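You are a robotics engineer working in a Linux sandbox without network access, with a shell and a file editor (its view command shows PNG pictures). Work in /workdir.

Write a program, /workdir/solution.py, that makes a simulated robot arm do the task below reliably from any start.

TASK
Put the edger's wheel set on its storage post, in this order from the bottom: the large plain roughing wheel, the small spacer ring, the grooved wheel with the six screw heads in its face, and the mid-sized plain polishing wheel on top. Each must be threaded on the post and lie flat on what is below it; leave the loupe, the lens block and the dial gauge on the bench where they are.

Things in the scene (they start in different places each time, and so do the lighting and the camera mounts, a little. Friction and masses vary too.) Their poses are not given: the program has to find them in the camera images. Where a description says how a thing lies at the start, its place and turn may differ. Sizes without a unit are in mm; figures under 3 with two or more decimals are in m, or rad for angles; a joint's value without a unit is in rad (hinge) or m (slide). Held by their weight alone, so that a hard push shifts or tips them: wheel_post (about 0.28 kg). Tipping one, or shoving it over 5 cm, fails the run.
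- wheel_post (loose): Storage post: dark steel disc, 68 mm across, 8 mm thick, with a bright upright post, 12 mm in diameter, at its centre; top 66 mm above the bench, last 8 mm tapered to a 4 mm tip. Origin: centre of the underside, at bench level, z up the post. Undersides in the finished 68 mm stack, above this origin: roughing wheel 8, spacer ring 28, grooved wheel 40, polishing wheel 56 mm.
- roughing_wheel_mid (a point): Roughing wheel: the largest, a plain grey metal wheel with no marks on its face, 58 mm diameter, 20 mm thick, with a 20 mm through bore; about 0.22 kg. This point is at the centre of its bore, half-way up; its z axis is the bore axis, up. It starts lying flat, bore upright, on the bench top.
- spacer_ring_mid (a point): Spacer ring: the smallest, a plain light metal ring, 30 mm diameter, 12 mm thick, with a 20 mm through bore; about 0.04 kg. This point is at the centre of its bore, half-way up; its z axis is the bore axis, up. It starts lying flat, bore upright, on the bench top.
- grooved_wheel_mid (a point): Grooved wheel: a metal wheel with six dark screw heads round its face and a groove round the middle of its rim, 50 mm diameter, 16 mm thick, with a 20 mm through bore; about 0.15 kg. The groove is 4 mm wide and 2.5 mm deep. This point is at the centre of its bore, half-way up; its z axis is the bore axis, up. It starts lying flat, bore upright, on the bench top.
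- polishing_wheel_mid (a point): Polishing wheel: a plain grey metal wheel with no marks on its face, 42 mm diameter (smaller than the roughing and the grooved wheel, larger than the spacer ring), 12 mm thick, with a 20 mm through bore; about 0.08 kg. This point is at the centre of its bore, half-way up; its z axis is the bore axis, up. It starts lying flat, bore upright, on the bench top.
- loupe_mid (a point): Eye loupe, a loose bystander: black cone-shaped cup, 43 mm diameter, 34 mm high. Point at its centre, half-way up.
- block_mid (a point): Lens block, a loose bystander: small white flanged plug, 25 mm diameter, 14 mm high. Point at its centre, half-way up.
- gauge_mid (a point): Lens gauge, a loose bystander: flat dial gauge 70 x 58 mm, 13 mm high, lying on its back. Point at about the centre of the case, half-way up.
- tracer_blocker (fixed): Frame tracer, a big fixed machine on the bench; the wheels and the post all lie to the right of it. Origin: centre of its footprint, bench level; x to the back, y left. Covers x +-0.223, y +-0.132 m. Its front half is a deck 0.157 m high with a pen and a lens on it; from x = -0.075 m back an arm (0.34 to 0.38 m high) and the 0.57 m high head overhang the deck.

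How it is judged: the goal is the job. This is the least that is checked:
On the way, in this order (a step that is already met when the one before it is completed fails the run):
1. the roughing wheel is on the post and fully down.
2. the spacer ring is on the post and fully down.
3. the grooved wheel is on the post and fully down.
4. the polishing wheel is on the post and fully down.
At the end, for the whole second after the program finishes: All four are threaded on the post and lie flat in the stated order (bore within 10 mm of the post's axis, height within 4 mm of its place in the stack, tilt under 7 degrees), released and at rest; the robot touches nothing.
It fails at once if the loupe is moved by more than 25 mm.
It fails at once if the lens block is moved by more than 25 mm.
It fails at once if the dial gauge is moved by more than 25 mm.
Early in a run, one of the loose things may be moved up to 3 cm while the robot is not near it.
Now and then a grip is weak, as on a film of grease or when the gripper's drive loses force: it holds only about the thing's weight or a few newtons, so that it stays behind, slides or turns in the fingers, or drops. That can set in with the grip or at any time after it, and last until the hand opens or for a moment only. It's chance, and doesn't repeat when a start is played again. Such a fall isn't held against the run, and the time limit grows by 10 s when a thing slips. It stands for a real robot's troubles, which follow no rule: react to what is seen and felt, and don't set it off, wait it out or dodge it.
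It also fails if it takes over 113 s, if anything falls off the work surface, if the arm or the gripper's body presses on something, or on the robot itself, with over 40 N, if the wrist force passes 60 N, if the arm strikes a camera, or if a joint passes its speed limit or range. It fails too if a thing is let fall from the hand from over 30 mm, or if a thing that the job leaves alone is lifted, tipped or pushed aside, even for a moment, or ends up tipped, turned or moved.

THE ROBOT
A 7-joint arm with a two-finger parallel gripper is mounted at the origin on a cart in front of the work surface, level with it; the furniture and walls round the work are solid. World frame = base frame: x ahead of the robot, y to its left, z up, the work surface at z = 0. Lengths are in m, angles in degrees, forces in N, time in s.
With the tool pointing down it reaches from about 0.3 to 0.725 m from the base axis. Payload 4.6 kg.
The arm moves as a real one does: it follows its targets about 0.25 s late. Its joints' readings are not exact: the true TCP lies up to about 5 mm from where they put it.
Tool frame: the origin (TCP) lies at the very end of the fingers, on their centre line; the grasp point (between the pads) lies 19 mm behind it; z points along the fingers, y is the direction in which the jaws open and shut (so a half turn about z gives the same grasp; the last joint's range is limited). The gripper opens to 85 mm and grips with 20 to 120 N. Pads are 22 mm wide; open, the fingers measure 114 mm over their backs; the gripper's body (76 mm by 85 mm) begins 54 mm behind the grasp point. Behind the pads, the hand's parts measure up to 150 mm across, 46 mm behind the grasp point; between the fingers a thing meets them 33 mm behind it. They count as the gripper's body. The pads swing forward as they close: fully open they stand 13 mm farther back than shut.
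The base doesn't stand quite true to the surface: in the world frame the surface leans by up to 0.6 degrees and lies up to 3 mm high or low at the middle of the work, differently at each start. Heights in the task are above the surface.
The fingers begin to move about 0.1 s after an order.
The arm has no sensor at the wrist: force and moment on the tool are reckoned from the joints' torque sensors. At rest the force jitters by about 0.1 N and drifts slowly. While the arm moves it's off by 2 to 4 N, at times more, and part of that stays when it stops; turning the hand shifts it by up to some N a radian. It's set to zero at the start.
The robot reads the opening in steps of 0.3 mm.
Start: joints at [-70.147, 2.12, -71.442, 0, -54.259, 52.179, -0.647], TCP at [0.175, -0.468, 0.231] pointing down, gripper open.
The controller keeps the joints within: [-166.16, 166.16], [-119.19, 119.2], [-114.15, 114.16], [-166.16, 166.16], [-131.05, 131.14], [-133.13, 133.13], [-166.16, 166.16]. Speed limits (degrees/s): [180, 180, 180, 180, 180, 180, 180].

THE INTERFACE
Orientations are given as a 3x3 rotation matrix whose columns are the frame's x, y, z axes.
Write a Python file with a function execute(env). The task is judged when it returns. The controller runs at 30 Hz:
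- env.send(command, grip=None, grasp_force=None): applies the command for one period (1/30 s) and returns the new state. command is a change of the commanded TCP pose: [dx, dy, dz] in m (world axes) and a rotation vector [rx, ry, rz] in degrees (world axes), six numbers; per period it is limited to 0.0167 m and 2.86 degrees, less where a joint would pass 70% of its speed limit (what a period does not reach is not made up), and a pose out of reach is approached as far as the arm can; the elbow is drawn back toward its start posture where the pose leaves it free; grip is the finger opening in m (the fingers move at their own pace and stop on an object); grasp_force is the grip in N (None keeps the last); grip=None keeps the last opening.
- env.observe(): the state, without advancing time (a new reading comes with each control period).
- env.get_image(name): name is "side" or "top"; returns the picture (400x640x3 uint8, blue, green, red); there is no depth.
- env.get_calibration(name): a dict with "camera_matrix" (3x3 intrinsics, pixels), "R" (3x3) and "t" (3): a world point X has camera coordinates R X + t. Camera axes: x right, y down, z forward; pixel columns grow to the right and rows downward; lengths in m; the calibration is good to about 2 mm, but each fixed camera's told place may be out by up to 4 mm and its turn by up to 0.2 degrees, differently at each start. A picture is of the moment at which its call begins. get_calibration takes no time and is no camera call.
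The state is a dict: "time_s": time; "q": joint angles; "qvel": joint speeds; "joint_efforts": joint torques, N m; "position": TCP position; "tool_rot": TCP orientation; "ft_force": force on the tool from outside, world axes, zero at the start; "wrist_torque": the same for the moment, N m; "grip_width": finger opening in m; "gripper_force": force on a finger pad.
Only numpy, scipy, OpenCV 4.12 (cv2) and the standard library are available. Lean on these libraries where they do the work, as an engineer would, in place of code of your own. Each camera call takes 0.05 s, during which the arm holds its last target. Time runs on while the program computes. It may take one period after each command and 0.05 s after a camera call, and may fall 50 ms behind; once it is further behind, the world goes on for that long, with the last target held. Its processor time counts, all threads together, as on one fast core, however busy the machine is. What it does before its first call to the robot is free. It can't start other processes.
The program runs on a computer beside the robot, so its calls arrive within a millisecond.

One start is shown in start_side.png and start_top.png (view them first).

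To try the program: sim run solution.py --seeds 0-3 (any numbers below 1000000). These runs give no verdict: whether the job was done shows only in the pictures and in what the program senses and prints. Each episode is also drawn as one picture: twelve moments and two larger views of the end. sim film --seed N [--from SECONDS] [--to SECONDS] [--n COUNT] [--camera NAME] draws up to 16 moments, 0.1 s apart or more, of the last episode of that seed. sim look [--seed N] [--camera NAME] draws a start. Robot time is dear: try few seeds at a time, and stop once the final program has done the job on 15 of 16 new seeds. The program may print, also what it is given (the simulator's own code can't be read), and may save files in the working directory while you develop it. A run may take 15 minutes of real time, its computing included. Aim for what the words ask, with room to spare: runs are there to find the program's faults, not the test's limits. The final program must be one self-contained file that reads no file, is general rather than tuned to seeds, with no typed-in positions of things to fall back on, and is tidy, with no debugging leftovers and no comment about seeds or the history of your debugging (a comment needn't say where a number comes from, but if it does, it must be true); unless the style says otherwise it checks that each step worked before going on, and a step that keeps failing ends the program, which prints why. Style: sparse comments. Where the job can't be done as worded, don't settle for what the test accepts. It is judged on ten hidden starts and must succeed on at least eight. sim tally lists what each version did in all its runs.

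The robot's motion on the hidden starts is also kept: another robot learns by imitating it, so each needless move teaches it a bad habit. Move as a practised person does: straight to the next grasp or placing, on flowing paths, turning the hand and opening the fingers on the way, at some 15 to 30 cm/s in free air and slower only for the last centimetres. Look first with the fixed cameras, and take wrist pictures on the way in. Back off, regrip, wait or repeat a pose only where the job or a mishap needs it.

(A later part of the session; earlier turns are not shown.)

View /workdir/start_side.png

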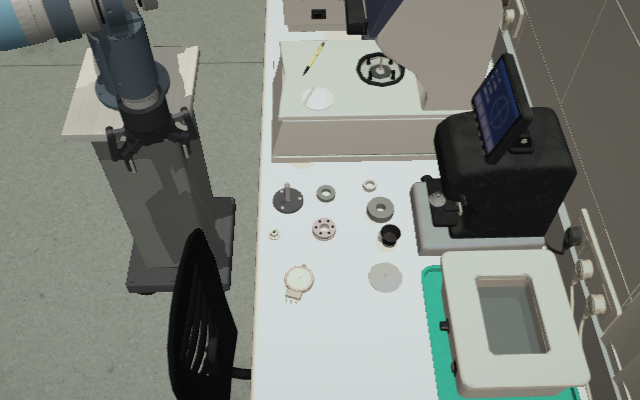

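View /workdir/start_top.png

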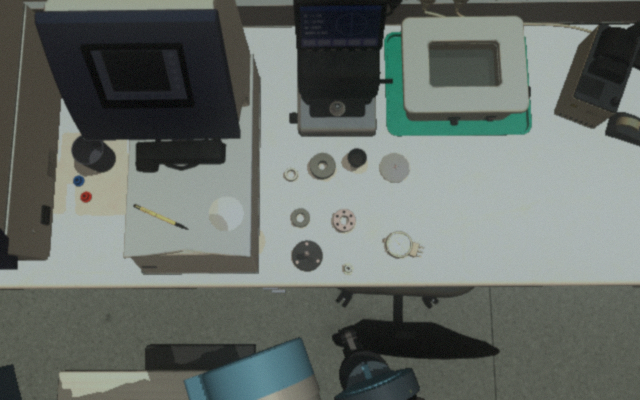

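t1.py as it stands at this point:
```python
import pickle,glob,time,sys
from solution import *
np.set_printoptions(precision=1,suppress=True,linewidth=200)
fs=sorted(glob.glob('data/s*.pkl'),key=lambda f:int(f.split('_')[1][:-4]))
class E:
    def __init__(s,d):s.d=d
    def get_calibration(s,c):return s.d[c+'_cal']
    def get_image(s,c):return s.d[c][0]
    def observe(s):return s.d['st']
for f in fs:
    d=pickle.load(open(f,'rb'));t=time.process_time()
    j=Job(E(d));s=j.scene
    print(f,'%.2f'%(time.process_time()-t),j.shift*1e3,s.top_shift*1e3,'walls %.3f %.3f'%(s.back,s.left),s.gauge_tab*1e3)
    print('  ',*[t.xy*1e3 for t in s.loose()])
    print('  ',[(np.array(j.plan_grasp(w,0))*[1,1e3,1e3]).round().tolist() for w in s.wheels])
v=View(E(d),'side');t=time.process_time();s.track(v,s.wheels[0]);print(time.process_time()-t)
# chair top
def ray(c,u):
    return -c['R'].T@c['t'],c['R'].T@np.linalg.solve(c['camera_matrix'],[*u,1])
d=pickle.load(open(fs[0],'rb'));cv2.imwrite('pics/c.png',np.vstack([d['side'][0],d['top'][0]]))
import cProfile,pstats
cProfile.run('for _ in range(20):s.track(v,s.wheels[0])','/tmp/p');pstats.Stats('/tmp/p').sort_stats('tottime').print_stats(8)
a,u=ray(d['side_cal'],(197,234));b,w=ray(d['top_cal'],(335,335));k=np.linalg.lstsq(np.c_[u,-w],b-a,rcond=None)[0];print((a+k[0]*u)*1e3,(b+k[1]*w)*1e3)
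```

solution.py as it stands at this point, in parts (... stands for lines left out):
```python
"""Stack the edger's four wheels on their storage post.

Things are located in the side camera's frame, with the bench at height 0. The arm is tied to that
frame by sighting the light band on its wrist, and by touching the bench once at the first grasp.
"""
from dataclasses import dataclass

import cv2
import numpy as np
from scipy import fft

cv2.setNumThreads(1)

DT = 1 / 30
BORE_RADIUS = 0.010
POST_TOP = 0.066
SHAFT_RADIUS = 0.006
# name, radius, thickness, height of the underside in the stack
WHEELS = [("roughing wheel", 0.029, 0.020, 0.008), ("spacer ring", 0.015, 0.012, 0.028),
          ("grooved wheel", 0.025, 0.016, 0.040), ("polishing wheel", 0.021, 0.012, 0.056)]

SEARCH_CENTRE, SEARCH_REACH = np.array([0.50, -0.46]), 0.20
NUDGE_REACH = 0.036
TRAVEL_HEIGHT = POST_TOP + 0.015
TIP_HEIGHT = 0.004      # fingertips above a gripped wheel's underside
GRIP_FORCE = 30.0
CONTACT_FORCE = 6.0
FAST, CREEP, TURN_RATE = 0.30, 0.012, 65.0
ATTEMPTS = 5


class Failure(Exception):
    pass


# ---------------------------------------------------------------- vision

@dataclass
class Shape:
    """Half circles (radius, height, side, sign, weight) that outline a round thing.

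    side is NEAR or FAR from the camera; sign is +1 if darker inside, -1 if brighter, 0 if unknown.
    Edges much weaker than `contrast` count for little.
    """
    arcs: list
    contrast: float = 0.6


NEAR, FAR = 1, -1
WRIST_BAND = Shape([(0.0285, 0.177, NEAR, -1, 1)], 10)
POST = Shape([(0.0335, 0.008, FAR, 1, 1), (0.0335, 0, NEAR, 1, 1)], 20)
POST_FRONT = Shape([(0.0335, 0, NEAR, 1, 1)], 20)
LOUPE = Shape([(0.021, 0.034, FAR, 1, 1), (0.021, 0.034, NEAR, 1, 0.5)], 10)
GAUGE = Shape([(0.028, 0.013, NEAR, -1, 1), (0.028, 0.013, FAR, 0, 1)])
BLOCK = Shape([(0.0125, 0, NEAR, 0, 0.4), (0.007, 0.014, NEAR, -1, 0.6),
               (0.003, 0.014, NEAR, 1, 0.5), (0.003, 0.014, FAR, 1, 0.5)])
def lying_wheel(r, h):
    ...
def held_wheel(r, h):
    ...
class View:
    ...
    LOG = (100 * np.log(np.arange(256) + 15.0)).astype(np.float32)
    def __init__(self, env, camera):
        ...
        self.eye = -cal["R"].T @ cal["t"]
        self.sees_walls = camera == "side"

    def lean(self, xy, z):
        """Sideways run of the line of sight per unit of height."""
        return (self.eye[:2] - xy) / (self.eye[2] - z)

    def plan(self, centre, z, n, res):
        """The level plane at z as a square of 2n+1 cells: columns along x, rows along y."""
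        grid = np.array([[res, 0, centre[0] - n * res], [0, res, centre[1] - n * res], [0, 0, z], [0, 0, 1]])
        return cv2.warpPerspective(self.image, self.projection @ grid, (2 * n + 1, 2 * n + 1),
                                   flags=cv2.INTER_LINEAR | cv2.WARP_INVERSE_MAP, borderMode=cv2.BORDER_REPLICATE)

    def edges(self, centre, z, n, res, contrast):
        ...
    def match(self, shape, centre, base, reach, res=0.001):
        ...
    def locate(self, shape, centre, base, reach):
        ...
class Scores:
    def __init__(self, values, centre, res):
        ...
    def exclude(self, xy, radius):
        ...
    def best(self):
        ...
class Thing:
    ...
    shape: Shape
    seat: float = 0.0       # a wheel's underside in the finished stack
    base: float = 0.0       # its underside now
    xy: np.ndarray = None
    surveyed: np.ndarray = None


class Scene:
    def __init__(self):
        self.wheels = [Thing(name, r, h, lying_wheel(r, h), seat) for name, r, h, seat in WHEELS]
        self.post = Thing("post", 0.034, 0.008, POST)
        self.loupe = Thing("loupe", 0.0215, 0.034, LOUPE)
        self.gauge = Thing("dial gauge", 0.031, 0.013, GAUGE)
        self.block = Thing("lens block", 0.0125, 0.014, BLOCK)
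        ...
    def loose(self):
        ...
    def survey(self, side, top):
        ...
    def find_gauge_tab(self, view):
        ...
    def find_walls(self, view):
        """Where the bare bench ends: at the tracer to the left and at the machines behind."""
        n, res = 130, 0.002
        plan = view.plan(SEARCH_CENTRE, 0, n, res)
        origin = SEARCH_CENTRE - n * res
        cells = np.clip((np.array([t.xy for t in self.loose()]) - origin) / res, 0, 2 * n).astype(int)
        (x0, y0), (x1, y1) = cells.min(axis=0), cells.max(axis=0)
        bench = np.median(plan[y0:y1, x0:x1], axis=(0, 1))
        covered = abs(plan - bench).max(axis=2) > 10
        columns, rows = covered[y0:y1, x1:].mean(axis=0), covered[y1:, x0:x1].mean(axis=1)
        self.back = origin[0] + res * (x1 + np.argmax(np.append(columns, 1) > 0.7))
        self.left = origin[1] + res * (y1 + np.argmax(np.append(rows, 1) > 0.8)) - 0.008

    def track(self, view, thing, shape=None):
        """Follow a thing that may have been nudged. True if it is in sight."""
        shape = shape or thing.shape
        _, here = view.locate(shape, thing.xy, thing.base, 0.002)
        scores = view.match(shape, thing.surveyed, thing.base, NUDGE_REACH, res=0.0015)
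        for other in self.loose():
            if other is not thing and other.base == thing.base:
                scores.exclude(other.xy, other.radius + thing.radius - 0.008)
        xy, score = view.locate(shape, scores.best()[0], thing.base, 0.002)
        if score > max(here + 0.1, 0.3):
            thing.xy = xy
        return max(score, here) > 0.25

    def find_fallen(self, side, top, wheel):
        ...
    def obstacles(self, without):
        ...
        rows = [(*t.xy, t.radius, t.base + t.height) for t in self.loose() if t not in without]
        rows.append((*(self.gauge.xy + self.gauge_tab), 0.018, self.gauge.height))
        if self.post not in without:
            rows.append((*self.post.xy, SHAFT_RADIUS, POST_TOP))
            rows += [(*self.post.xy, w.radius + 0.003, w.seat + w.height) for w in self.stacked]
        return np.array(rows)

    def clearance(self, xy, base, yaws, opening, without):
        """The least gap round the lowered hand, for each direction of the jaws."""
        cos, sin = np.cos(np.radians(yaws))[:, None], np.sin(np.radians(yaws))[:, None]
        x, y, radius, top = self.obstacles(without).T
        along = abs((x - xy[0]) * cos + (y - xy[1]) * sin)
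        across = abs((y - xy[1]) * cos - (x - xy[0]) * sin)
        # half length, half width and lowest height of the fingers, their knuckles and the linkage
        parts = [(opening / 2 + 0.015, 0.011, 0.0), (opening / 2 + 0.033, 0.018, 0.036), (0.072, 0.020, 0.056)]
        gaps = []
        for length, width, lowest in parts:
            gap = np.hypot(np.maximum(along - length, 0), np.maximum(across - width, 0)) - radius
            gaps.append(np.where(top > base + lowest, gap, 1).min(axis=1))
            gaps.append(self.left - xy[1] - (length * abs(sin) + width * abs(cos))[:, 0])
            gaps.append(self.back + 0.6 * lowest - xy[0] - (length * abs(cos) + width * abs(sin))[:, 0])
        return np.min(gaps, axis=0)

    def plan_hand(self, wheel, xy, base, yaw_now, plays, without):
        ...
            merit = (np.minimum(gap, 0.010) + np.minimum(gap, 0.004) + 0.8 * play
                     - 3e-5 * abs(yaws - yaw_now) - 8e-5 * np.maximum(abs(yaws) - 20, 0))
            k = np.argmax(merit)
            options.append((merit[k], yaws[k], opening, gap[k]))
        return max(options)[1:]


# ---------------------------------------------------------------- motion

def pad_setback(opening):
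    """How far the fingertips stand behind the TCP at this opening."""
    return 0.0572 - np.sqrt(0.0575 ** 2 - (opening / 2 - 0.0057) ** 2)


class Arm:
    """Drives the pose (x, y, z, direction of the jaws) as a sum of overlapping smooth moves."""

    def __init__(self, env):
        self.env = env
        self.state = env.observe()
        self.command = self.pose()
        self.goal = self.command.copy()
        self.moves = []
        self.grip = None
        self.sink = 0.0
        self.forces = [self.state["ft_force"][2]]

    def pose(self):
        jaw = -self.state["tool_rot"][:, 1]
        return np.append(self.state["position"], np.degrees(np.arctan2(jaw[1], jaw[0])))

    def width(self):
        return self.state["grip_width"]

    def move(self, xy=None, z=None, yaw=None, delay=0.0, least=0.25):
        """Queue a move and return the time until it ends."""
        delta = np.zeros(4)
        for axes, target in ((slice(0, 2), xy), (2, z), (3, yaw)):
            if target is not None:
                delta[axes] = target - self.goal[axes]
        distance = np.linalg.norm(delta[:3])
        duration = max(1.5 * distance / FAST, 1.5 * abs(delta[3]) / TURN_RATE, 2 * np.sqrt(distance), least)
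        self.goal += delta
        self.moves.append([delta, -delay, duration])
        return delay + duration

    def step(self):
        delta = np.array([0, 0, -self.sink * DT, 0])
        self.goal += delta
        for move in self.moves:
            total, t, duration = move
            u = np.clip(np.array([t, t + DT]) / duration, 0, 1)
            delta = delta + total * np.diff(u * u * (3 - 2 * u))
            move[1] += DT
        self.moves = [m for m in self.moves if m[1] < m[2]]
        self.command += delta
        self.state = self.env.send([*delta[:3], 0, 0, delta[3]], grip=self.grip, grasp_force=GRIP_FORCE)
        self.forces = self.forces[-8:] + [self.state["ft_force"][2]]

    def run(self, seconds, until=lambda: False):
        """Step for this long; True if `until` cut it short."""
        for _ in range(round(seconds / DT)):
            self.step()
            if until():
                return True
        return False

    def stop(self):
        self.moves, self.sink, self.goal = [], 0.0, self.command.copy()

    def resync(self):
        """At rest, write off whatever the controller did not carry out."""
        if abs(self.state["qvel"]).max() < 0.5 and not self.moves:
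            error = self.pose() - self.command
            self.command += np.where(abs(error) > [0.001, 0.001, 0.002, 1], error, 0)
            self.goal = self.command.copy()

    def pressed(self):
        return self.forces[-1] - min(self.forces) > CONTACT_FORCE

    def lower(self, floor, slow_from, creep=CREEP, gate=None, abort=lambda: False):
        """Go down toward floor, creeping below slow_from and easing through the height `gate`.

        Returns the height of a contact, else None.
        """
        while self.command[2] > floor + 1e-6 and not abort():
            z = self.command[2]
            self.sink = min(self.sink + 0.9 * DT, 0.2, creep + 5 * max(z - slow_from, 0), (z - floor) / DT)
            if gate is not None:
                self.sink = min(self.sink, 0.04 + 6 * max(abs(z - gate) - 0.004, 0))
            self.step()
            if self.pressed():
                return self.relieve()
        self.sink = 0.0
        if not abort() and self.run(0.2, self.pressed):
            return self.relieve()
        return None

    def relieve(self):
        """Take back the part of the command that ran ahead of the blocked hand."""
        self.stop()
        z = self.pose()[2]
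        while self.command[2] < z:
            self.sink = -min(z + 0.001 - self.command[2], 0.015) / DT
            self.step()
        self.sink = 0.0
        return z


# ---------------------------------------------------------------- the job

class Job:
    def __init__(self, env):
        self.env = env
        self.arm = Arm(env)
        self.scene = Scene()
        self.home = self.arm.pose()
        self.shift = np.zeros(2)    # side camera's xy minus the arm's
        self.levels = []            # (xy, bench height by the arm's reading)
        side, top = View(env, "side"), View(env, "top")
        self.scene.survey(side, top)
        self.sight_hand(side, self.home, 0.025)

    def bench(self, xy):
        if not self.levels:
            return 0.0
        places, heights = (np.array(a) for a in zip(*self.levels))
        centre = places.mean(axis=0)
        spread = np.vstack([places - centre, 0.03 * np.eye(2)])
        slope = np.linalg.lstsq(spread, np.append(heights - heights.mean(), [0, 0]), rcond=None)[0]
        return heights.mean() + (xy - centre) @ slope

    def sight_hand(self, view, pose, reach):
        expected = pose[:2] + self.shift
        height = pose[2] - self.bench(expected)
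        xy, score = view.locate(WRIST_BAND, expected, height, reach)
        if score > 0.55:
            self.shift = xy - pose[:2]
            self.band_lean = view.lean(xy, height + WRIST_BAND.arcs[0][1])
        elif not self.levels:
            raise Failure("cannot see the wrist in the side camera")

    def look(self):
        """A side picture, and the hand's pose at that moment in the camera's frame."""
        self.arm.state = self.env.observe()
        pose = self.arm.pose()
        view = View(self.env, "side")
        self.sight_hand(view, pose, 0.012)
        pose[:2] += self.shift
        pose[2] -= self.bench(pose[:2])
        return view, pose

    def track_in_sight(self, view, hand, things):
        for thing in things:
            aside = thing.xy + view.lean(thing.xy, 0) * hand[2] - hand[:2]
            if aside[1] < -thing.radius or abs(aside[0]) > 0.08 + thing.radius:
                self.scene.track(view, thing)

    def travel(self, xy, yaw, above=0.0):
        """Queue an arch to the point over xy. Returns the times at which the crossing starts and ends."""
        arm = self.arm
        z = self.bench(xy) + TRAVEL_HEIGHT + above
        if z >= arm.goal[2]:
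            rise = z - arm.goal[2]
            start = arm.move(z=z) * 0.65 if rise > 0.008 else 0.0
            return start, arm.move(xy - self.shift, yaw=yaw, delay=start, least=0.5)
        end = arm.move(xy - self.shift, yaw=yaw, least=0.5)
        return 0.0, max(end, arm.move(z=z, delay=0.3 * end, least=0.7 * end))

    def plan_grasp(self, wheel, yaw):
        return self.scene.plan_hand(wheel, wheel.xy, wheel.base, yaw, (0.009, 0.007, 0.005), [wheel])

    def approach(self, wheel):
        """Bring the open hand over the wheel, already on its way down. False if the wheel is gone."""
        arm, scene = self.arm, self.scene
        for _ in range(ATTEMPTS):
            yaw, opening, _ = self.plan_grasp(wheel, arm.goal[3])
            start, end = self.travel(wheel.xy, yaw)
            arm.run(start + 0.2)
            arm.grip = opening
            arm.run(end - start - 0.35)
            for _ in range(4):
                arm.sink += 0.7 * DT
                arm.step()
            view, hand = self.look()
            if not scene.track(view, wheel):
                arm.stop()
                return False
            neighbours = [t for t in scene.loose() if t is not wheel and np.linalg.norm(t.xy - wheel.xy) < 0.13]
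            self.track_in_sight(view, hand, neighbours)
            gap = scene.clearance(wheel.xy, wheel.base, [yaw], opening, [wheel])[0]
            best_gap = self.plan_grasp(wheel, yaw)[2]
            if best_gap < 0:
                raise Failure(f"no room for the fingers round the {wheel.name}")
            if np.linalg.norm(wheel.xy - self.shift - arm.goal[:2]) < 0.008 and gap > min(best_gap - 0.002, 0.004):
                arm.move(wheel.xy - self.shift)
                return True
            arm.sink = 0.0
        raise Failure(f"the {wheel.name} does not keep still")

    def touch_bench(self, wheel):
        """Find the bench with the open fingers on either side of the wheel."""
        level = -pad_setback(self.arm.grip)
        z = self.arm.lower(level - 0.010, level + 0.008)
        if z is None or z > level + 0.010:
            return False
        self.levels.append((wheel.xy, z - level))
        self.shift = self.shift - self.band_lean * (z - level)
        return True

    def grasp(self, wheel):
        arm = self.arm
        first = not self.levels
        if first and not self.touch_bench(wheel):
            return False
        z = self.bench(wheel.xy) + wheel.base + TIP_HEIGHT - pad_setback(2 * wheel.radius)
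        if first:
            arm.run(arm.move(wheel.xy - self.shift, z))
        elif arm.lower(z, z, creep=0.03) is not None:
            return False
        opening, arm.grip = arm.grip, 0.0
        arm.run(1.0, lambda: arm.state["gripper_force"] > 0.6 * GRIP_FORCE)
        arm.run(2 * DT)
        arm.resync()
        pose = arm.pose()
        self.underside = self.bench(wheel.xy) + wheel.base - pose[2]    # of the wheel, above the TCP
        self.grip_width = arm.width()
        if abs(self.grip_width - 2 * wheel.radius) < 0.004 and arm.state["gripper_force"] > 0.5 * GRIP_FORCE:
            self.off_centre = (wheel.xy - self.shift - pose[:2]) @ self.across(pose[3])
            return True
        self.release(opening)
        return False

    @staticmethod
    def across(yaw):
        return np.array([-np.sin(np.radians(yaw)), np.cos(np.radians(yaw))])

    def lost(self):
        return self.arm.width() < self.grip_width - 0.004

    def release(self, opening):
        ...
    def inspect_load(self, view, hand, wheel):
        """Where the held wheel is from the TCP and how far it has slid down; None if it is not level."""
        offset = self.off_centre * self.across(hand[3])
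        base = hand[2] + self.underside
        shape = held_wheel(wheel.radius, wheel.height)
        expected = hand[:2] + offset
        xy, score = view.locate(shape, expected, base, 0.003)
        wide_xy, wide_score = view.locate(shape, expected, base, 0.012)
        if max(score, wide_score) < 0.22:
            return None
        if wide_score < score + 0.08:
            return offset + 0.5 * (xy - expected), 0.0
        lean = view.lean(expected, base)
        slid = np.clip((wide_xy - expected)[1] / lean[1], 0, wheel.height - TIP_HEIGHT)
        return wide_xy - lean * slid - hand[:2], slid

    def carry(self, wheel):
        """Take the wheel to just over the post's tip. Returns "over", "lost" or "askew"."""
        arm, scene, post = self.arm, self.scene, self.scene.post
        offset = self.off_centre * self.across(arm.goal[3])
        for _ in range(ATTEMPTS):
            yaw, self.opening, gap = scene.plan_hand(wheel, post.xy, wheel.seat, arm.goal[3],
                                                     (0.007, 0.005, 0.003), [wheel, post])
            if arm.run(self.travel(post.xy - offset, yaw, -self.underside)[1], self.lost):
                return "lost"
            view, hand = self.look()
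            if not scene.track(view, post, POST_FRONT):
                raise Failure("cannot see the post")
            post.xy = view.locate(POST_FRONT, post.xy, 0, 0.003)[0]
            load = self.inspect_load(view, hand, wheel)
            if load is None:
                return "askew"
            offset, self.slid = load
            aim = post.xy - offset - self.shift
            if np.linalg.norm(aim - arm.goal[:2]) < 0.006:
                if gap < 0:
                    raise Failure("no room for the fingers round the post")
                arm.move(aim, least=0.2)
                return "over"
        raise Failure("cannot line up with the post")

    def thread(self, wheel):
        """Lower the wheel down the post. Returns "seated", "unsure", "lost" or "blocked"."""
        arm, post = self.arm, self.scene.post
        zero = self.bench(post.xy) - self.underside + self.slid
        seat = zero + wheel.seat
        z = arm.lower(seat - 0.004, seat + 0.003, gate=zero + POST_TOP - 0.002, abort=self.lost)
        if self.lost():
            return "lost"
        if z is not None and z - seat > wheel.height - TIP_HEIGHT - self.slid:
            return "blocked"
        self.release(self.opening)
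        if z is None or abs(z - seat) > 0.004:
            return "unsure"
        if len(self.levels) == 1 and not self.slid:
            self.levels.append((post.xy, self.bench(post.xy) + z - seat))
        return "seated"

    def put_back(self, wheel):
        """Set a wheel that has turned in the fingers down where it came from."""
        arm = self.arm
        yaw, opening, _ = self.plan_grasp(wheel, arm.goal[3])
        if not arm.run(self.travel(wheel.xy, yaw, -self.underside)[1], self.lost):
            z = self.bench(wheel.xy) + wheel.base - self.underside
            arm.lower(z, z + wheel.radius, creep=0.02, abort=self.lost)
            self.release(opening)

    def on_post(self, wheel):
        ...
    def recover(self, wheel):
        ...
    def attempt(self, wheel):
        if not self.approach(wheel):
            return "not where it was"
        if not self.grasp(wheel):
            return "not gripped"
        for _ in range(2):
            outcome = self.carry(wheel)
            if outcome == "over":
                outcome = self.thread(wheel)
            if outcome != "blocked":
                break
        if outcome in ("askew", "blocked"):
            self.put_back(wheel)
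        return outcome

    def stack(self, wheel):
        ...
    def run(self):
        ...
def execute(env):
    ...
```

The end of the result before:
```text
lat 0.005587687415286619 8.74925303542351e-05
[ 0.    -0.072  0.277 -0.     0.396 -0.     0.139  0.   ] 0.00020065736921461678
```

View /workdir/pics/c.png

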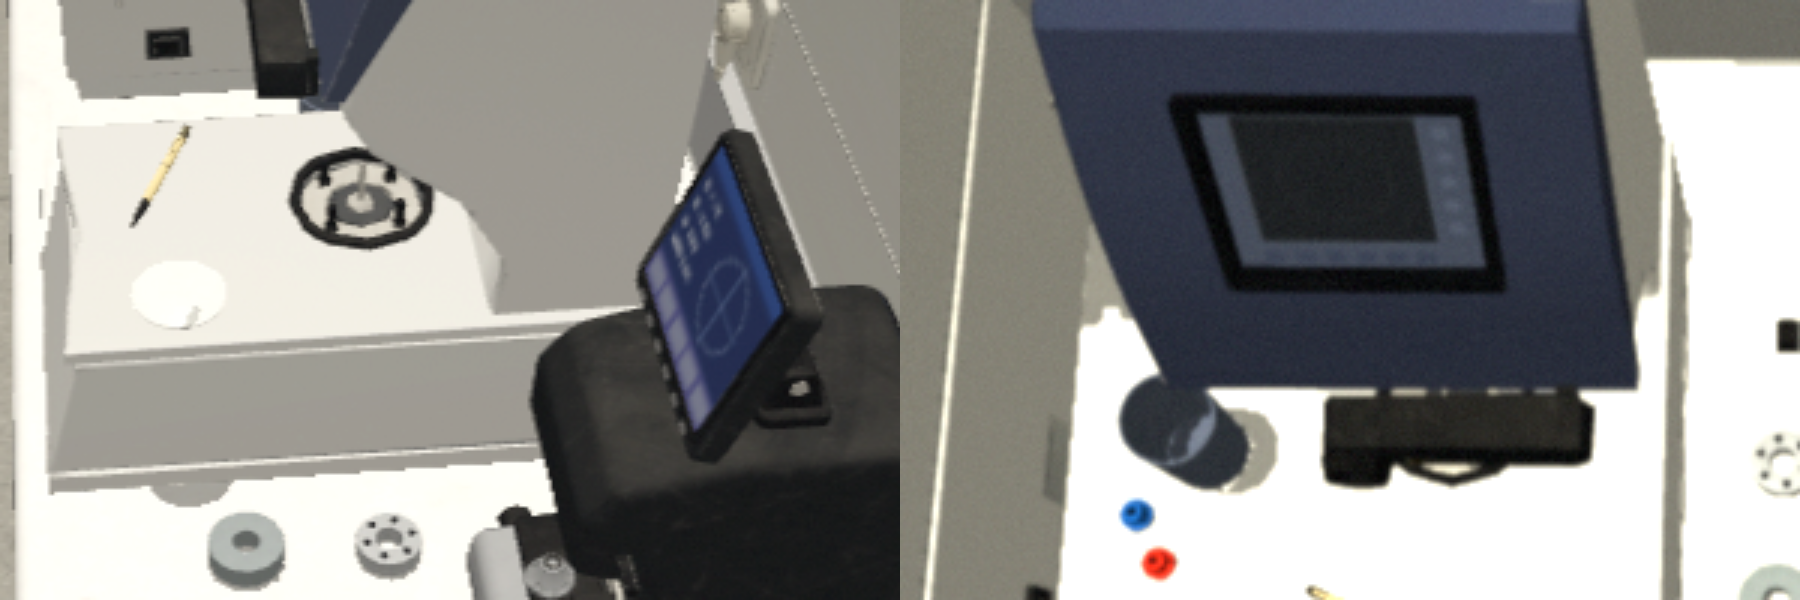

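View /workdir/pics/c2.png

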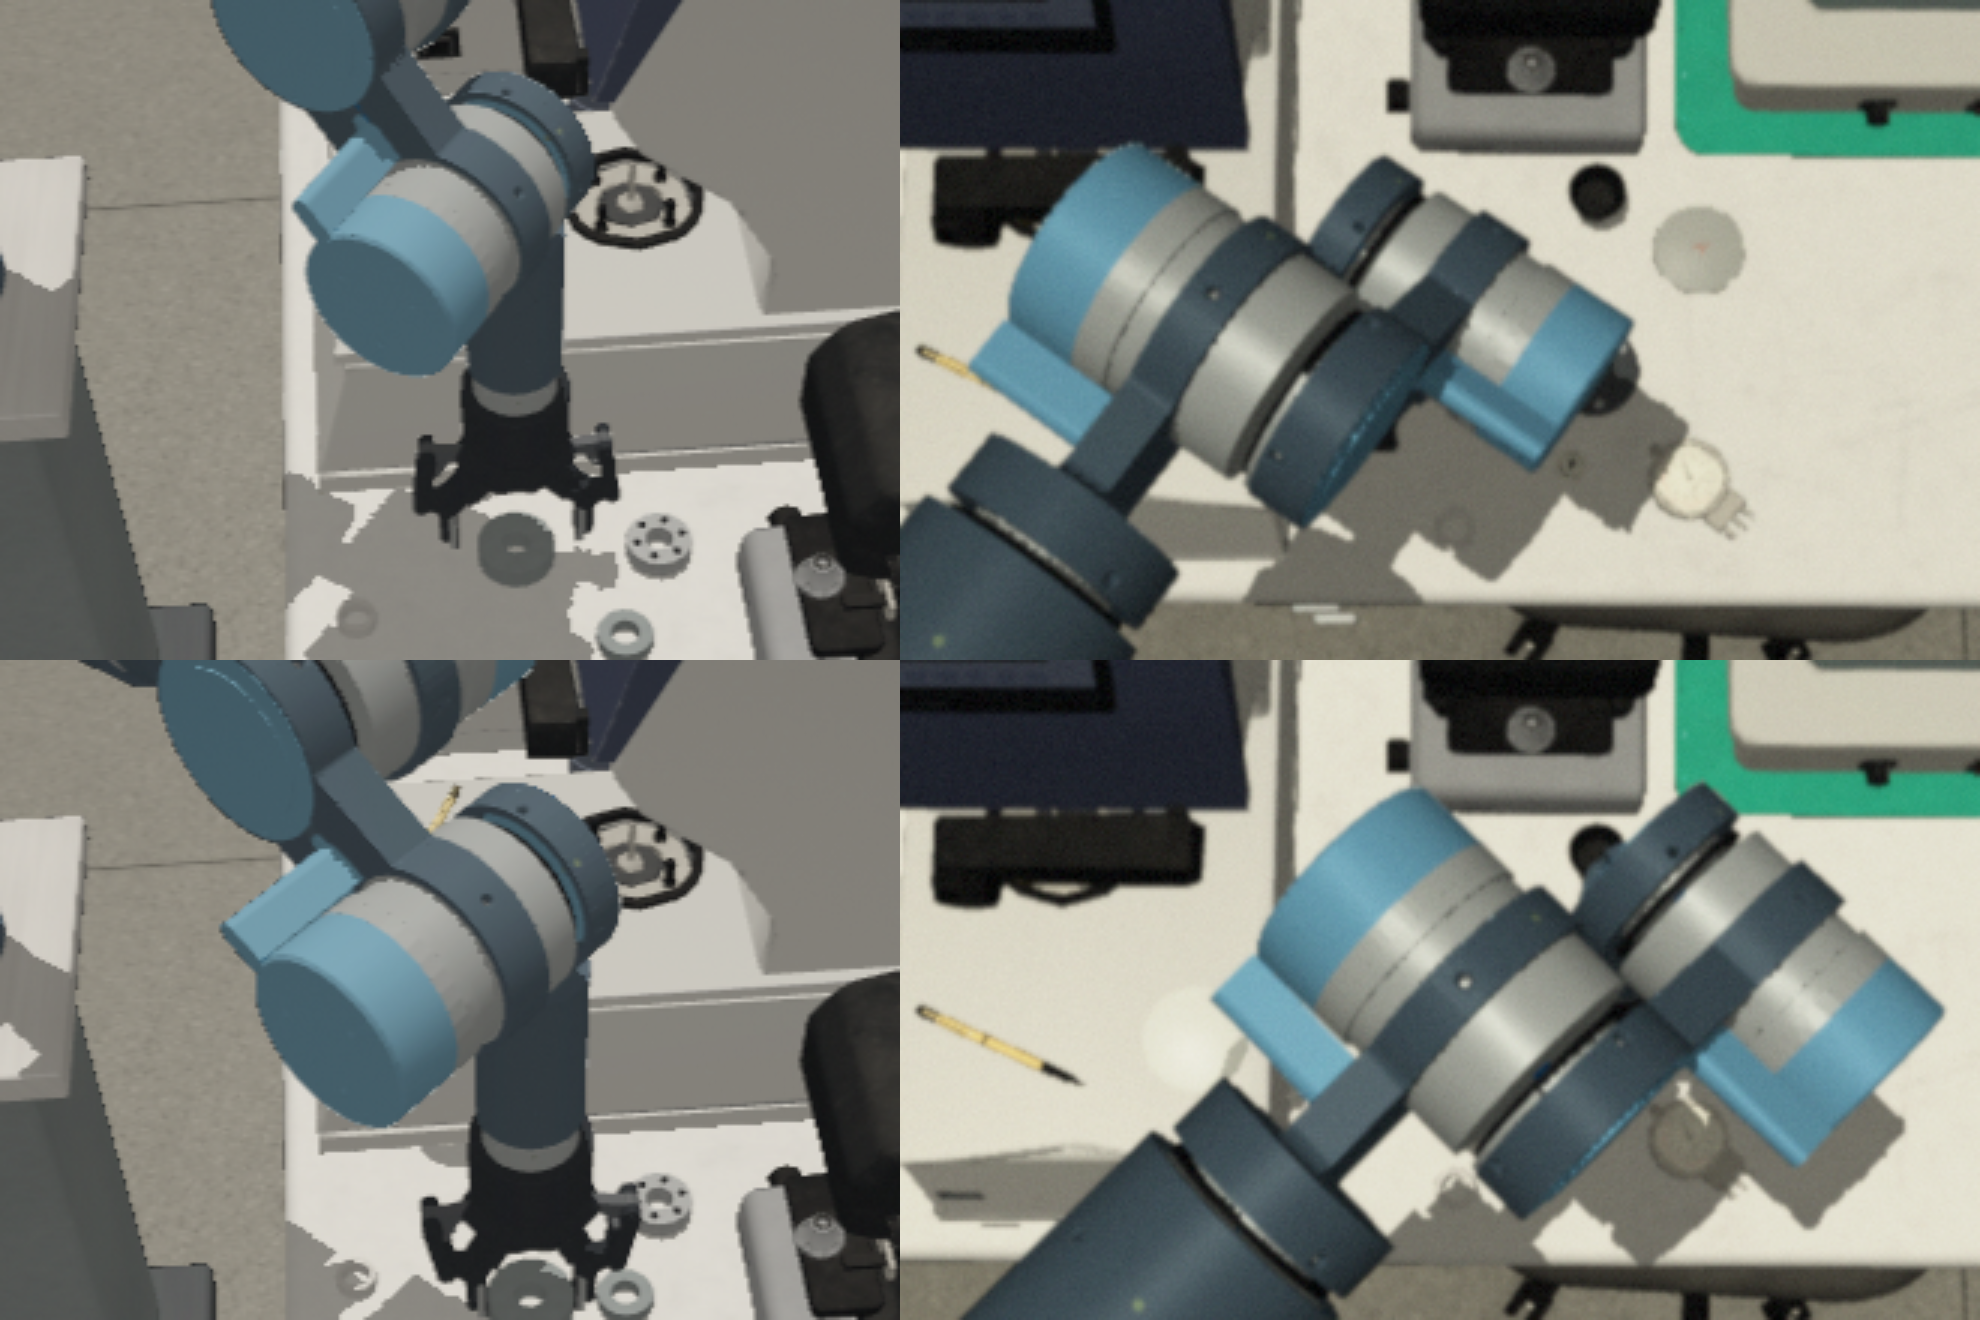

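```bash
cd /workdir; cat > tri.py <<'E'
import pickle,numpy as np
np.set_printoptions(precision=3,suppress=True,linewidth=200)
L,I,cal=pickle.load(open('data/e1.pkl','rb'))
def ray(c,u):
    c=cal[c];return -c['R'].T@c['t'],c['R'].T@np.linalg.solve(c['camera_matrix'],[*u,1])
def tri(s,t):
    a,u=ray('side',s);b,w=ray('top',t);k=np.linalg.lstsq(np.c_[u,-w],b-a,rcond=None)[0];return a+k[0]*u,b+k[1]*w
def at(t,z,c='top'):
    b,w=ray(c,t);return b+w*(z-b[2])/w[2]
print('head low corner',tri((351,35),(245.7,128.7)),tri((363,36),(245.7,128.7)));print('head top',at((226,10.7),.57),at((226,10.7),.55))
print('arm',at((230,133),.38),at((229,154),.38),at((163,161),.38))
print('deck',at((73/3+250,352/3),.157,'side'),at((490/3+250,315/3),.157,'side'))
for k,dy,pts in(('low',0,dict(j6=((385,305),(1585,395)),j5=((292,25),(1360,430)))),('hover',660,dict(j6=((338,1040),(1878,1088)),j5=((238,745),(1610,1130))))):
    s=I[k][0];q=np.radians(s['q']);R=np.array([[np.cos(q[0]),np.sin(q[0]),0],[-np.sin(q[0]),np.cos(q[0]),0],[0,0,1]]);p=s['position']
    T=lambda b:(130+(b[0]-900)/3,80+(b[1]-dy)/3)
    for n,(a,b) in pts.items():
        X=np.mean(tri((160+a[0]/3,(a[1]-dy)/3),T(b)),0);print(k,n,R@(X-p))
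        if n=='j5':z5=X[2]
        else:z6=X[2]
    a=q[1]-q[2]-q[4];print(' j5 from j6',-.139*np.sin(a),-.139*np.cos(a))
    for b,z in ([((1135,145),z5),((1012,312),z5),((1385,157),z6)] if k=='low' else [((1415,790),z5),((1260,945),z5),((1700,785),z6)]):print('  ',R@(at(T(b),z)-p))
E
python3 tri.py
```

```text
head low corner (array([ 0.541, -0.277,  0.368]), array([ 0.558, -0.275,  0.374])) (array([ 0.564, -0.273,  0.361]), array([ 0.562, -0.273,  0.36 ]))
head top [ 0.666 -0.268  0.57 ] [ 0.676 -0.265  0.55 ]
arm [ 0.549 -0.25   0.38 ] [ 0.514 -0.25   0.38 ] [ 0.502 -0.143  0.38 ]
deck [ 0.383 -0.264  0.157] [ 0.681 -0.255  0.157]
low j6 [ 0.002 -0.147  0.375]
low j5 [-0.091 -0.074  0.477]
 j5 from j6 -0.09075923673247605 0.10527944218952898
   [-0.037  0.098  0.477]
   [-0.137  0.097  0.477]
   [0.049 0.015 0.375]
hover j6 [ 0.001 -0.148  0.375]
hover j5 [-0.117 -0.076  0.444]
 j5 from j6 -0.11952546539750918 0.07095536006186452
   [-0.068  0.097  0.444]
   [-0.168  0.095  0.444]
   [0.048 0.015 0.375]
```

```bash
cd /workdir; cat >> tri.py <<'E'
print('hit',at((176,93),.53))
E
python3 tri.py | tail -1
python3 - <<'E'
s=open('solution.py').read()
def rep(a,b,n=1):
    global s
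    assert s.count(a)>=1,a
    s=s.replace(a,b)
def between(a,b,new):
    global s
    i=s.index(a);j=s.index(b,i);s=s[:i]+new+s[j:]
rep('''at the first grasp.
"""
from dataclasses''','''at the first grasp.
Near the tracer's head the hand tilts about the jaws' axis, which moves the bulky wrist clear and
leaves the wheel level.
"""
from copy import copy
from dataclasses''')
rep("from scipy import fft\n","from scipy import fft\nfrom scipy.spatial.transform import Rotation\n")
rep('''class Failure(Exception):
    pass
''','''class Failure(Exception):
    pass


def attitude(yaw, tilt):
    """The hand's turn from pointing straight down with its jaws along x."""
    return Rotation.from_euler("xz", [tilt, yaw], degrees=True)


def across(yaw):
    return np.array([-np.sin(np.radians(yaw)), np.cos(np.radians(yaw))])
''')
rep('''    def plan(self, centre''','''    def turned(self, rotation, pivot):
        """The same picture, in a frame turned about pivot."""
        to_world = np.eye(4)
        to_world[:3, :3], to_world[:3, 3] = rotation.as_matrix(), pivot - rotation.apply(pivot)
        view = copy(self)
        view.projection = self.projection @ to_world
        view.eye = pivot + rotation.inv().apply(self.eye - pivot)
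        return view

    def plan(self, centre''')
between("        self.left = ","    def track(",'''        foot = y1 + np.argmax(np.append(rows, 1) > 0.8)
        bare = np.flatnonzero(~covered[min(foot + 3, 2 * n), :x0 + 15])
        self.left = origin[1] + res * foot - TRACER_OVERHANG
        self.head_front = origin[0] + res * (bare[-1] if len(bare) else 0) + TRACER_HEAD_SETBACK

''')
rep("NUDGE_REACH = 0.036\n","""NUDGE_REACH = 0.036
TRACER_OVERHANG = 0.014         # of its side, beyond its foot
TRACER_HEAD_SETBACK = 0.185     # from the front of its foot
""")
between("    def clearance(","# ---------------------------------------------------------------- motion",'''    def hand_gap(self, xy, base, yaws, tilt, opening, without):
        """The least gap round the lowered hand, for each direction of the jaws."""
        cos, sin = np.cos(np.radians(yaws))[:, None], np.sin(np.radians(yaws))[:, None]
        x, y, radius, top = self.obstacles(without).T
        along = (x - xy[0]) * cos + (y - xy[1]) * sin
        aside = (y - xy[1]) * cos - (x - xy[0]) * sin
        # half length, half width and lowest height of the fingers, knuckles, linkage and body
        parts = [(opening / 2 + 0.015, 0.011, 0.0), (opening / 2 + 0.033, 0.018, 0.036),
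                 (0.072, 0.020, 0.056), (0.025, 0.038, 0.075)]
        gaps = []
        for length, width, lowest in parts:
            sway = lowest * np.tan(np.radians(tilt))
            gap = np.hypot(np.maximum(abs(along) - length, 0), np.maximum(abs(aside + sway) - width, 0)) - radius
            gaps.append(np.where(top > base + lowest, gap, 1).min(axis=1))
            gaps.append(self.left - xy[1] - (length * abs(sin) + (width - sway) * cos)[:, 0])
            gaps.append(self.back + 0.6 * lowest - xy[0] - (length * cos + width * abs(sin) + sway * sin)[:, 0])
        return np.min(gaps, axis=0)

    def wrist_gap(self, start, start_yaw, end, yaws, tilt):
        """The least gap between the wrist and the tracer's head, or the end of the reach, on a straight way."""
        part = np.linspace(0.1, 1, 10)[:, None]
        yaw, tilt = np.radians(start_yaw + part * (yaws - start_yaw)), np.radians(tilt)
        up = np.sin(tilt) * np.stack([np.sin(yaw), -np.cos(yaw)], axis=-1)
        wrist = (start + part * (end - start))[:, None] + WRIST_HEIGHT * up
        reach = np.linalg.norm(wrist, axis=-1, keepdims=True)
        out = wrist / reach
        gaps = [WRIST_REACH - reach[..., 0]]
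        for ahead, left, above in WRIST_CORNERS:
            corner = wrist + ahead * out + left * out[..., ::-1] * [-1, 1] + above * up
            gaps.append(np.max([self.head_front, self.left] - corner, axis=-1))
        return np.min(gaps, axis=(0, 1))

    def plan_hand(self, wheel, place, start, start_yaw, tilt):
        """The jaw direction and opening that leave room, turn little and keep the camera's view open.

        place is the wheel itself for a grasp and the post for a release.
        """
        base, plays = (wheel.base, (0.009, 0.007, 0.005)) if place is wheel else (wheel.seat, (0.007, 0.004))
        yaws = np.append(np.arange(-90.0, 91, 3), start_yaw)
        wrist = self.wrist_gap(start, start_yaw, place.xy, yaws, tilt)
        common = (np.minimum(wrist, 0.018) + 3 * np.minimum(wrist, 0.008)
                  - 3e-5 * abs(yaws - start_yaw) - 8e-5 * np.maximum(abs(yaws) - 20, 0))
        plans = []
        for play in plays:
            opening = 2 * (wheel.radius + play)
            gap = self.hand_gap(place.xy, base, yaws, tilt, opening, [wheel, place])
            merit = common + np.minimum(gap, 0.010) + 2 * np.minimum(gap, 0.004) + 0.8 * play
            k = np.argmax(merit)
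            plans.append(Plan(merit[k], yaws[k], tilt, opening, min(gap[k], wrist[k])))
        return max(plans)

    def plan_grasp(self, wheel, pose):
        """The grasp whose tilt also suits the way to the post and the release there."""
        options = []
        for tilt in (0.0, 3.0, 6.0, 8.0, 10.0, 12.0, 15.0):
            grasp = self.plan_hand(wheel, wheel, pose[:2], pose[3], tilt)
            release = self.plan_hand(wheel, self.post, wheel.xy, grasp.yaw, tilt)
            options.append((grasp.merit + release.merit - 6e-4 * tilt, grasp))
        return max(options)[1]


''')
rep("class Scene:",'''Plan = namedtuple("Plan", "merit yaw tilt opening gap")


class Scene:''')
rep("from copy","from collections import namedtuple\nfrom copy")
rep("ATTEMPTS = 5\n",'''ATTEMPTS = 5

BAND_HEIGHT = 0.177             # the wrist's light band, behind the TCP
WRIST_HEIGHT = 0.373            # the last bending joint, behind the TCP
WRIST_REACH = 0.765
# The wrist housings' corners that face the tracer, from that joint: ahead, left, above.
WRIST_CORNERS = [(0.048, 0.015, 0.0), (-0.048, 0.0, 0.06), (-0.048, 0.05, 0.06), (-0.048, 0.097, 0.06)]
''')
rep("(0.0285, 0.177,","(0.0285, BAND_HEIGHT,")
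# arm
rep('''def pad_setback(opening):
    """How far the fingertips stand behind the TCP at this opening."""
    return 0.0572 - np.sqrt(0.0575 ** 2 - (opening / 2 - 0.0057) ** 2)
''','''def pad_setback(opening):
    """How far the fingertips stand behind the TCP at this opening."""
    return 0.0572 - np.sqrt(0.0575 ** 2 - (opening / 2 - 0.0057) ** 2)


def tip_rise(opening, tilt):
    """Height of the pads' lowest corner above the TCP."""
    return pad_setback(opening) - 0.011 * np.sin(np.radians(tilt))
''')
rep("(x, y, z, direction of the jaws)","(x, y, z, yaw of the jaws, tilt about them)")
rep('''        jaw = -self.state["tool_rot"][:, 1]
        return np.append(self.state["position"], np.degrees(np.arctan2(jaw[1], jaw[0])))
''','''        jaw, up = -self.state["tool_rot"].T[1:]
        yaw = np.degrees(np.arctan2(jaw[1], jaw[0]))
        return np.append(self.state["position"], [yaw, -np.degrees(np.arcsin(up[:2] @ across(yaw)))])
''')
rep("yaw=None, delay","yaw=None, tilt=None, delay");rep("delta = np.zeros(4)","delta = np.zeros(5)");rep("(3, yaw)):","(3, yaw), (4, tilt)):")
rep("1.5 * abs(delta[3]) / TURN_RATE, 2 * np.sqrt(distance), least)","1.5 * abs(delta[3]) / TURN_RATE, 1.5 * abs(delta[4]) / TILT_RATE,\n                       2 * np.sqrt(distance), least)")
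rep("FAST, CREEP, TURN_RATE = 0.30, 0.012, 65.0","FAST, CREEP = 0.30, 0.012\nTURN_RATE, TILT_RATE = 65.0, 25.0")
rep("-self.sink * DT, 0])","-self.sink * DT, 0, 0])")
rep('''        self.command += delta
        self.state = self.env.send([*delta[:3], 0, 0, delta[3]], grip=self.grip, grasp_force=GRIP_FORCE)
''','''        before = attitude(*self.command[3:])
        self.command += delta
        turn = (attitude(*self.command[3:]) * before.inv()).as_rotvec(degrees=True)
        self.state = self.env.send([*delta[:3], *turn], grip=self.grip, grasp_force=GRIP_FORCE)
''')
rep("[0.001, 0.001, 0.002, 1]","[0.001, 0.001, 0.002, 1, 1]")
# job
between("    def sight_hand(","    def look(",'''    def sight_hand(self, view, pose, reach):
        """Update the shift between the arm's and the camera's frame. True if the wrist band was seen."""
        xy = pose[:2] + self.shift
        tcp = np.append(xy, pose[2] - self.bench(xy))
        turn = attitude(*pose[3:])
        seen, score = view.turned(turn, tcp).locate(WRIST_BAND, xy, tcp[2], reach)
        if score < 0.55:
            return False
        band = tcp + turn.apply([0, 0, BAND_HEIGHT])
        error = turn.apply([*(seen - xy), 0])
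        self.band_lean = view.lean(band[:2], band[2])
        self.shift = self.shift + error[:2] - self.band_lean * error[2]
        return True

''')
rep("        self.sight_hand(side, self.home, 0.025)\n","        if not self.sight_hand(side, self.home, 0.025):\n            raise Failure(\"cannot see the wrist in the side camera\")\n")
between("    def travel(","    def touch_bench(",'''    def travel(self, xy, plan, above=0.0):
        """Queue an arch to the point over xy. Returns the times at which the crossing starts and ends."""
        arm = self.arm
        z = self.bench(xy) + TRAVEL_HEIGHT + above
        rise = z - arm.goal[2]
        start = 0.0
        if rise > -0.05:
            start = arm.move(z=z) * (0.65 if rise > 0.008 else 0)
            if plan.tilt > arm.goal[4] + 0.5:
                start = max(start, 0.6 * arm.move(tilt=plan.tilt))
        end = arm.move(xy - self.shift, yaw=plan.yaw, tilt=min(plan.tilt, arm.goal[4]), delay=start, least=0.5)
        if rise <= -0.05:
            arm.move(tilt=plan.tilt, least=0.7 * end)
            end = max(end, arm.move(z=z, delay=0.3 * end, least=0.7 * end))
        return start, end

    @staticmethod
    def grasp_point(wheel, yaw, tilt):
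        """Where the TCP goes so that the wheel's rim meets the middle of the pads."""
        return wheel.xy + across(yaw) * np.sin(np.radians(tilt)) * (pad_setback(2 * wheel.radius) + 0.004)

    def approach(self, wheel):
        """Bring the open hand over the wheel, already on its way down. False if the wheel is gone."""
        arm, scene = self.arm, self.scene
        for _ in range(ATTEMPTS):
            plan = scene.plan_grasp(wheel, arm.goal)
            if plan.gap < 0:
                raise Failure(f"no room for the hand round the {wheel.name}")
            start, end = self.travel(self.grasp_point(wheel, plan.yaw, plan.tilt), plan)
            arm.run(start + 0.2)
            arm.grip = plan.opening
            arm.run(end - start - 0.35)
            for _ in range(4):
                arm.sink += 0.7 * DT
                arm.step()
            view, hand = self.look()
            if not scene.track(view, wheel):
                arm.stop()
                return False
            self.track_in_sight(view, hand, [t for t in scene.loose() if t is not wheel and
                                             (t is scene.post or np.linalg.norm(t.xy - wheel.xy) < 0.13)])
            gap = scene.hand_gap(wheel.xy, wheel.base, [plan.yaw], plan.tilt, plan.opening, [wheel])[0]
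            onward = scene.plan_hand(wheel, scene.post, wheel.xy, plan.yaw, plan.tilt)
            aim = self.grasp_point(wheel, plan.yaw, plan.tilt) - self.shift
            if np.linalg.norm(aim - arm.goal[:2]) < 0.008 and min(gap, onward.gap) > min(plan.gap - 0.002, 0.003):
                arm.move(aim)
                return True
            arm.sink = 0.0
        raise Failure(f"cannot get the hand over the {wheel.name} with room to spare")

''')
rep("level = -pad_setback(self.arm.grip)","level = -tip_rise(self.arm.grip, self.arm.goal[4])")
rep('''        z = self.bench(wheel.xy) + wheel.base + TIP_HEIGHT - pad_setback(2 * wheel.radius)
        if first:
            arm.run(arm.move(wheel.xy - self.shift, z))''','''        z = self.bench(wheel.xy) + wheel.base + TIP_HEIGHT - tip_rise(2 * wheel.radius, arm.goal[4])
        if first:
            arm.run(arm.move(self.grasp_point(wheel, *arm.goal[3:]) - self.shift, z))''')
rep("TIP_HEIGHT = 0.004 ","TIP_HEIGHT = 0.0035")
rep("2 * wheel.radius) < 0.004","2 * wheel.radius) < 0.005")
between("    @staticmethod\n    def across","    def lost","")
rep("self.across(","across(")
between("            yaw, self.opening, gap =","                return \"lost\"",'''            plan = scene.plan_hand(wheel, post, arm.goal[:2], *arm.goal[3:])
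            if plan.gap < 0:
                return "no room at the post"
            self.opening = plan.opening
            if arm.run(self.travel(post.xy - offset, plan, -self.underside)[1], self.lost):
''')
rep('''                if gap < 0:
                    raise Failure("no room for the fingers round the post")
''','')
rep('''Returns "over", "lost" or "askew".''','''Returns "over", or else what went wrong.''')
rep('''        yaw, opening, _ = self.plan_grasp(wheel, arm.goal[3])
        if not arm.run(self.travel(wheel.xy, yaw, -self.underside)[1], self.lost):''','''        plan = self.scene.plan_hand(wheel, wheel, arm.goal[:2], *arm.goal[3:])
        if not arm.run(self.travel(wheel.xy, plan, -self.underside)[1], self.lost):''')
rep('''abort=self.lost)
            self.release(opening)''','''abort=self.lost)
            self.release(plan.opening)''')
rep('("askew", "blocked")','("askew", "blocked", "no room at the post")')
open('solution.py','w').write(s)
s=open('t1.py').read()
s=s[:s.index("v=View")].replace("(np.array(j.plan_grasp(w,0))*[1,1e3,1e3])","(np.array(s.plan_grasp(w,np.r_[s.post.xy,0,0,0]))[1:]*[1,1,1e3,1e3])").replace("%.3f %.3f'%(s.back,s.left)","%.3f %.3f %.3f'%(s.back,s.left,s.head_front)")
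s+="t=time.process_time();s.plan_grasp(s.wheels[0],j.home);print(time.process_time()-t)\n"
open('t1.py','w').write(s)
E
python3 t1.py
python3 - <<'E'
import pickle
L=pickle.load(open('/workdir/data/r1261.pkl','rb'))[0]
for s in L:
    if 10<s['time_s']<10.9 or 12.8<s['time_s']<13.5:print('%.2f z %.1f w %.1f f %.1f fz %.1f'%(s['time_s'],s['position'][2]*1e3,s['grip_width']*1e3,s['gripper_force'],s['ft_force'][2]))
E
```

```text
hit [ 0.562 -0.195  0.53 ]
data/s0_874.pkl 0.50 [-0.7  2.4] [ 5.1 -3.3] walls 0.662 -0.270 0.535 [-20.  -34.6]
   [ 494.6 -486.9] [ 497.6 -333.7] [ 604.3 -337.1] [ 569.4 -417.8] [ 623.1 -489.5] [ 376.4 -383.7] [ 414.5 -555.6] [ 422.8 -469.9]
   [[0.0, 0.0, 76.0, 18.0], [0.0, 0.0, 48.0, 62.0], [0.0, 8.0, 68.0, 9.0], [0.0, 0.0, 60.0, 31.0]]
data/s0_875.pkl 0.29 [ 2.5 -0.5] [-4.7  6.9] walls 0.664 -0.278 0.539 [-20.  -34.6]
   [ 382.  -345.8] [ 548.5 -355. ] [ 561.8 -441.7] [ 448.5 -415.9] [ 620.  -500.4] [ 502.3 -507.8] [ 466.9 -590.3] [ 390.8 -463.9]
   [[0.0, 8.0, 76.0, 29.0], [0.0, 0.0, 48.0, 34.0], [0.0, 0.0, 68.0, 24.0], [0.0, 0.0, 60.0, 27.0]]
data/s2_927.pkl 0.24 [1.5 3.1] [ 1.3 -5. ] walls 0.666 -0.268 0.537 [-22.9 -32.8]
   [ 609.2 -323.4] [ 469.7 -443.4] [ 554. -421.] [ 401.1 -390. ] [ 632.3 -461.4] [ 512.8 -348.1] [ 466.8 -569.7] [ 403.6 -458.8]
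   [[-18.0, 10.0, 76.0, 12.0], [0.0, 10.0, 48.0, 22.0], [-9.0, 10.0, 68.0, 10.0], [0.0, 10.0, 60.0, 20.0]]
data/s2_929.pkl 0.26 [ 2.8 -0.9] [-2.1  1.5] walls 0.664 -0.280 0.539 [-10.4 -38.6]
   [ 506.4 -415. ] [ 421.7 -333.4] [ 393.  -466.4] [ 564.9 -350.7] [ 607.8 -455.7] [ 480.2 -518. ] [ 484.3 -604.3] [ 400.3 -558. ]
   [[0.0, 0.0, 76.0, 15.0], [0.0, 0.0, 48.0, 38.0], [0.0, 0.0, 68.0, 35.0], [0.0, 8.0, 60.0, 21.0]]
data/s2_930.pkl 0.27 [-3.2  2.5] [-0.1 -0.6] walls 0.662 -0.272 0.533 [-34.6 -20. ]
   [ 552.5 -435.6] [ 554.4 -344.8] [ 443.  -455.8] [ 476.5 -376.8] [ 627.9 -474. ] [ 418.6 -326.2] [ 483.5 -531.4] [ 349.2 -459.8]
   [[0.0, 8.0, 76.0, 12.0], [0.0, 3.0, 48.0, 20.0], [0.0, 0.0, 68.0, 27.0], [0.0, 3.0, 60.0, 10.0]]
data/s2_931.pkl 0.26 [-1.8 -1.5] [-2.5  0.2] walls 0.662 -0.274 0.533 [-32.8 -22.9]
   [ 588.9 -341.7] [ 425.6 -466.1] [ 386.5 -344.2] [ 543.  -416.6] [ 604.8 -457.2] [ 479.3 -367.3] [ 493.5 -552.2] [ 367.2 -439.9]
   [[9.0, 8.0, 76.0, 12.0], [0.0, 8.0, 48.0, 23.0], [0.0, 8.0, 68.0, 21.0], [0.0, 8.0, 60.0, 12.0]]
data/s4_962.pkl 0.39 [3.2 4.4] [-2.5 -5.5] walls 0.668 -0.270 0.541 [-25.7 -30.6]
   [ 524.2 -469.1] [ 566.  -341.7] [ 438.1 -326.4] [ 382.9 -379.6] [ 625.4 -465.2] [ 488.1 -394.3] [ 451.6 -542.7] [ 395.9 -458.2]
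   [[0.0, 8.0, 76.0, 25.0], [0.0, 0.0, 48.0, 26.0], [0.0, 0.0, 68.0, 18.0], [0.0, 0.0, 60.0, 19.0]]
data/s6_965.pkl 0.26 [-2.2  2.1] [ 3.9 -1.2] walls 0.662 -0.270 0.533 [-37.6 -13.7]
   [ 374.3 -390.8] [ 456.1 -340. ] [ 543.1 -424.6] [ 595.6 -334. ] [ 609.  -453.9] [ 470.8 -466. ] [ 441.9 -553.1] [ 362.1 -465.8]
   [[0.0, 0.0, 76.0, 15.0], [0.0, 0.0, 48.0, 20.0], [12.0, 0.0, 68.0, 11.0], [0.0, 10.0, 60.0, 21.0]]
0.020065355999999923
10.01 z 4.1 w 48.0 f 0.0 fz 0.6
10.04 z 3.2 w 48.0 f 0.0 fz 1.0
10.07 z 2.5 w 48.0 f 0.0 fz 1.1
10.11 z 1.9 w 48.0 f 0.0 fz 1.3
10.14 z 1.5 w 44.4 f 0.0 fz 1.2
10.18 z 1.2 w 39.8 f 0.0 fz 1.3
10.21 z 0.9 w 34.9 f 0.0 fz 1.1
10.24 z 0.7 w 29.7 f 9.0 fz 7.0
10.28 z 0.8 w 28.2 f 28.2 fz 19.6
10.31 z 0.8 w 28.2 f 28.3 fz 19.4
10.34 z 0.8 w 28.2 f 28.3 fz 19.4
10.38 z 0.8 w 28.2 f 28.3 fz 19.6
10.41 z 0.8 w 28.2 f 28.3 fz 19.5
10.44 z 0.8 w 28.2 f 28.3 fz 19.6
10.47 z 0.7 w 28.2 f 30.6 fz 0.1
10.51 z 0.7 w 28.2 f 30.7 fz 0.9
10.54 z 0.9 w 29.4 f 11.3 fz -0.3
10.57 z 1.9 w 30.3 f 4.4 fz -1.2
10.61 z 3.9 w 29.1 f 0.0 fz -2.1
10.64 z 7.0 w 28.5 f 2.4 fz -2.5
10.68 z 10.9 w 25.4 f 0.0 fz -2.5
10.71 z 15.6 w 20.2 f 0.0 fz -2.4
10.74 z 21.0 w 14.7 f 0.0 fz -1.9
10.78 z 26.8 w 9.5 f 0.0 fz -1.1
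10.81 z 32.6 w 4.0 f 0.0 fz -1.2
10.84 z 38.2 w 7.7 f 0.0 fz -0.8
10.88 z 43.2 w 12.2 f 0.0 fz -0.8
12.81 z 1.8 w 48.0 f 0.0 fz 2.7
12.84 z 1.4 w 44.4 f 0.0 fz 2.6
12.88 z 1.1 w 39.8 f 0.0 fz 2.6
12.91 z 0.9 w 34.9 f 0.0 fz 2.5
12.94 z 0.7 w 29.7 f 0.0 fz 2.5
12.97 z 0.7 w 27.5 f 29.8 fz 17.9
13.01 z 0.7 w 27.5 f 29.9 fz 18.3
13.04 z 0.7 w 27.5 f 29.9 fz 18.9
13.07 z 0.7 w 27.5 f 30.0 fz 19.1
13.11 z 0.7 w 27.5 f 29.9 fz 18.8
13.14 z 0.7 w 27.5 f 29.9 fz 18.8
13.18 z 0.7 w 27.5 f 29.8 fz 16.8
13.21 z 0.8 w 27.5 f 29.2 fz 7.4
13.24 z 1.1 w 27.5 f 29.6 fz 1.2
13.28 z 1.9 w 27.5 f 29.6 fz 0.2
13.31 z 3.9 w 27.5 f 29.6 fz -0.8
13.34 z 6.8 w 27.5 f 29.6 fz -1.3
13.38 z 10.7 w 27.5 f 29.6 fz -1.5
13.41 z 15.5 w 27.5 f 29.6 fz -1.3
13.44 z 20.8 w 27.5 f 29.6 fz -1.7
13.47 z 26.6 w 27.5 f 29.6 fz -1.2
```

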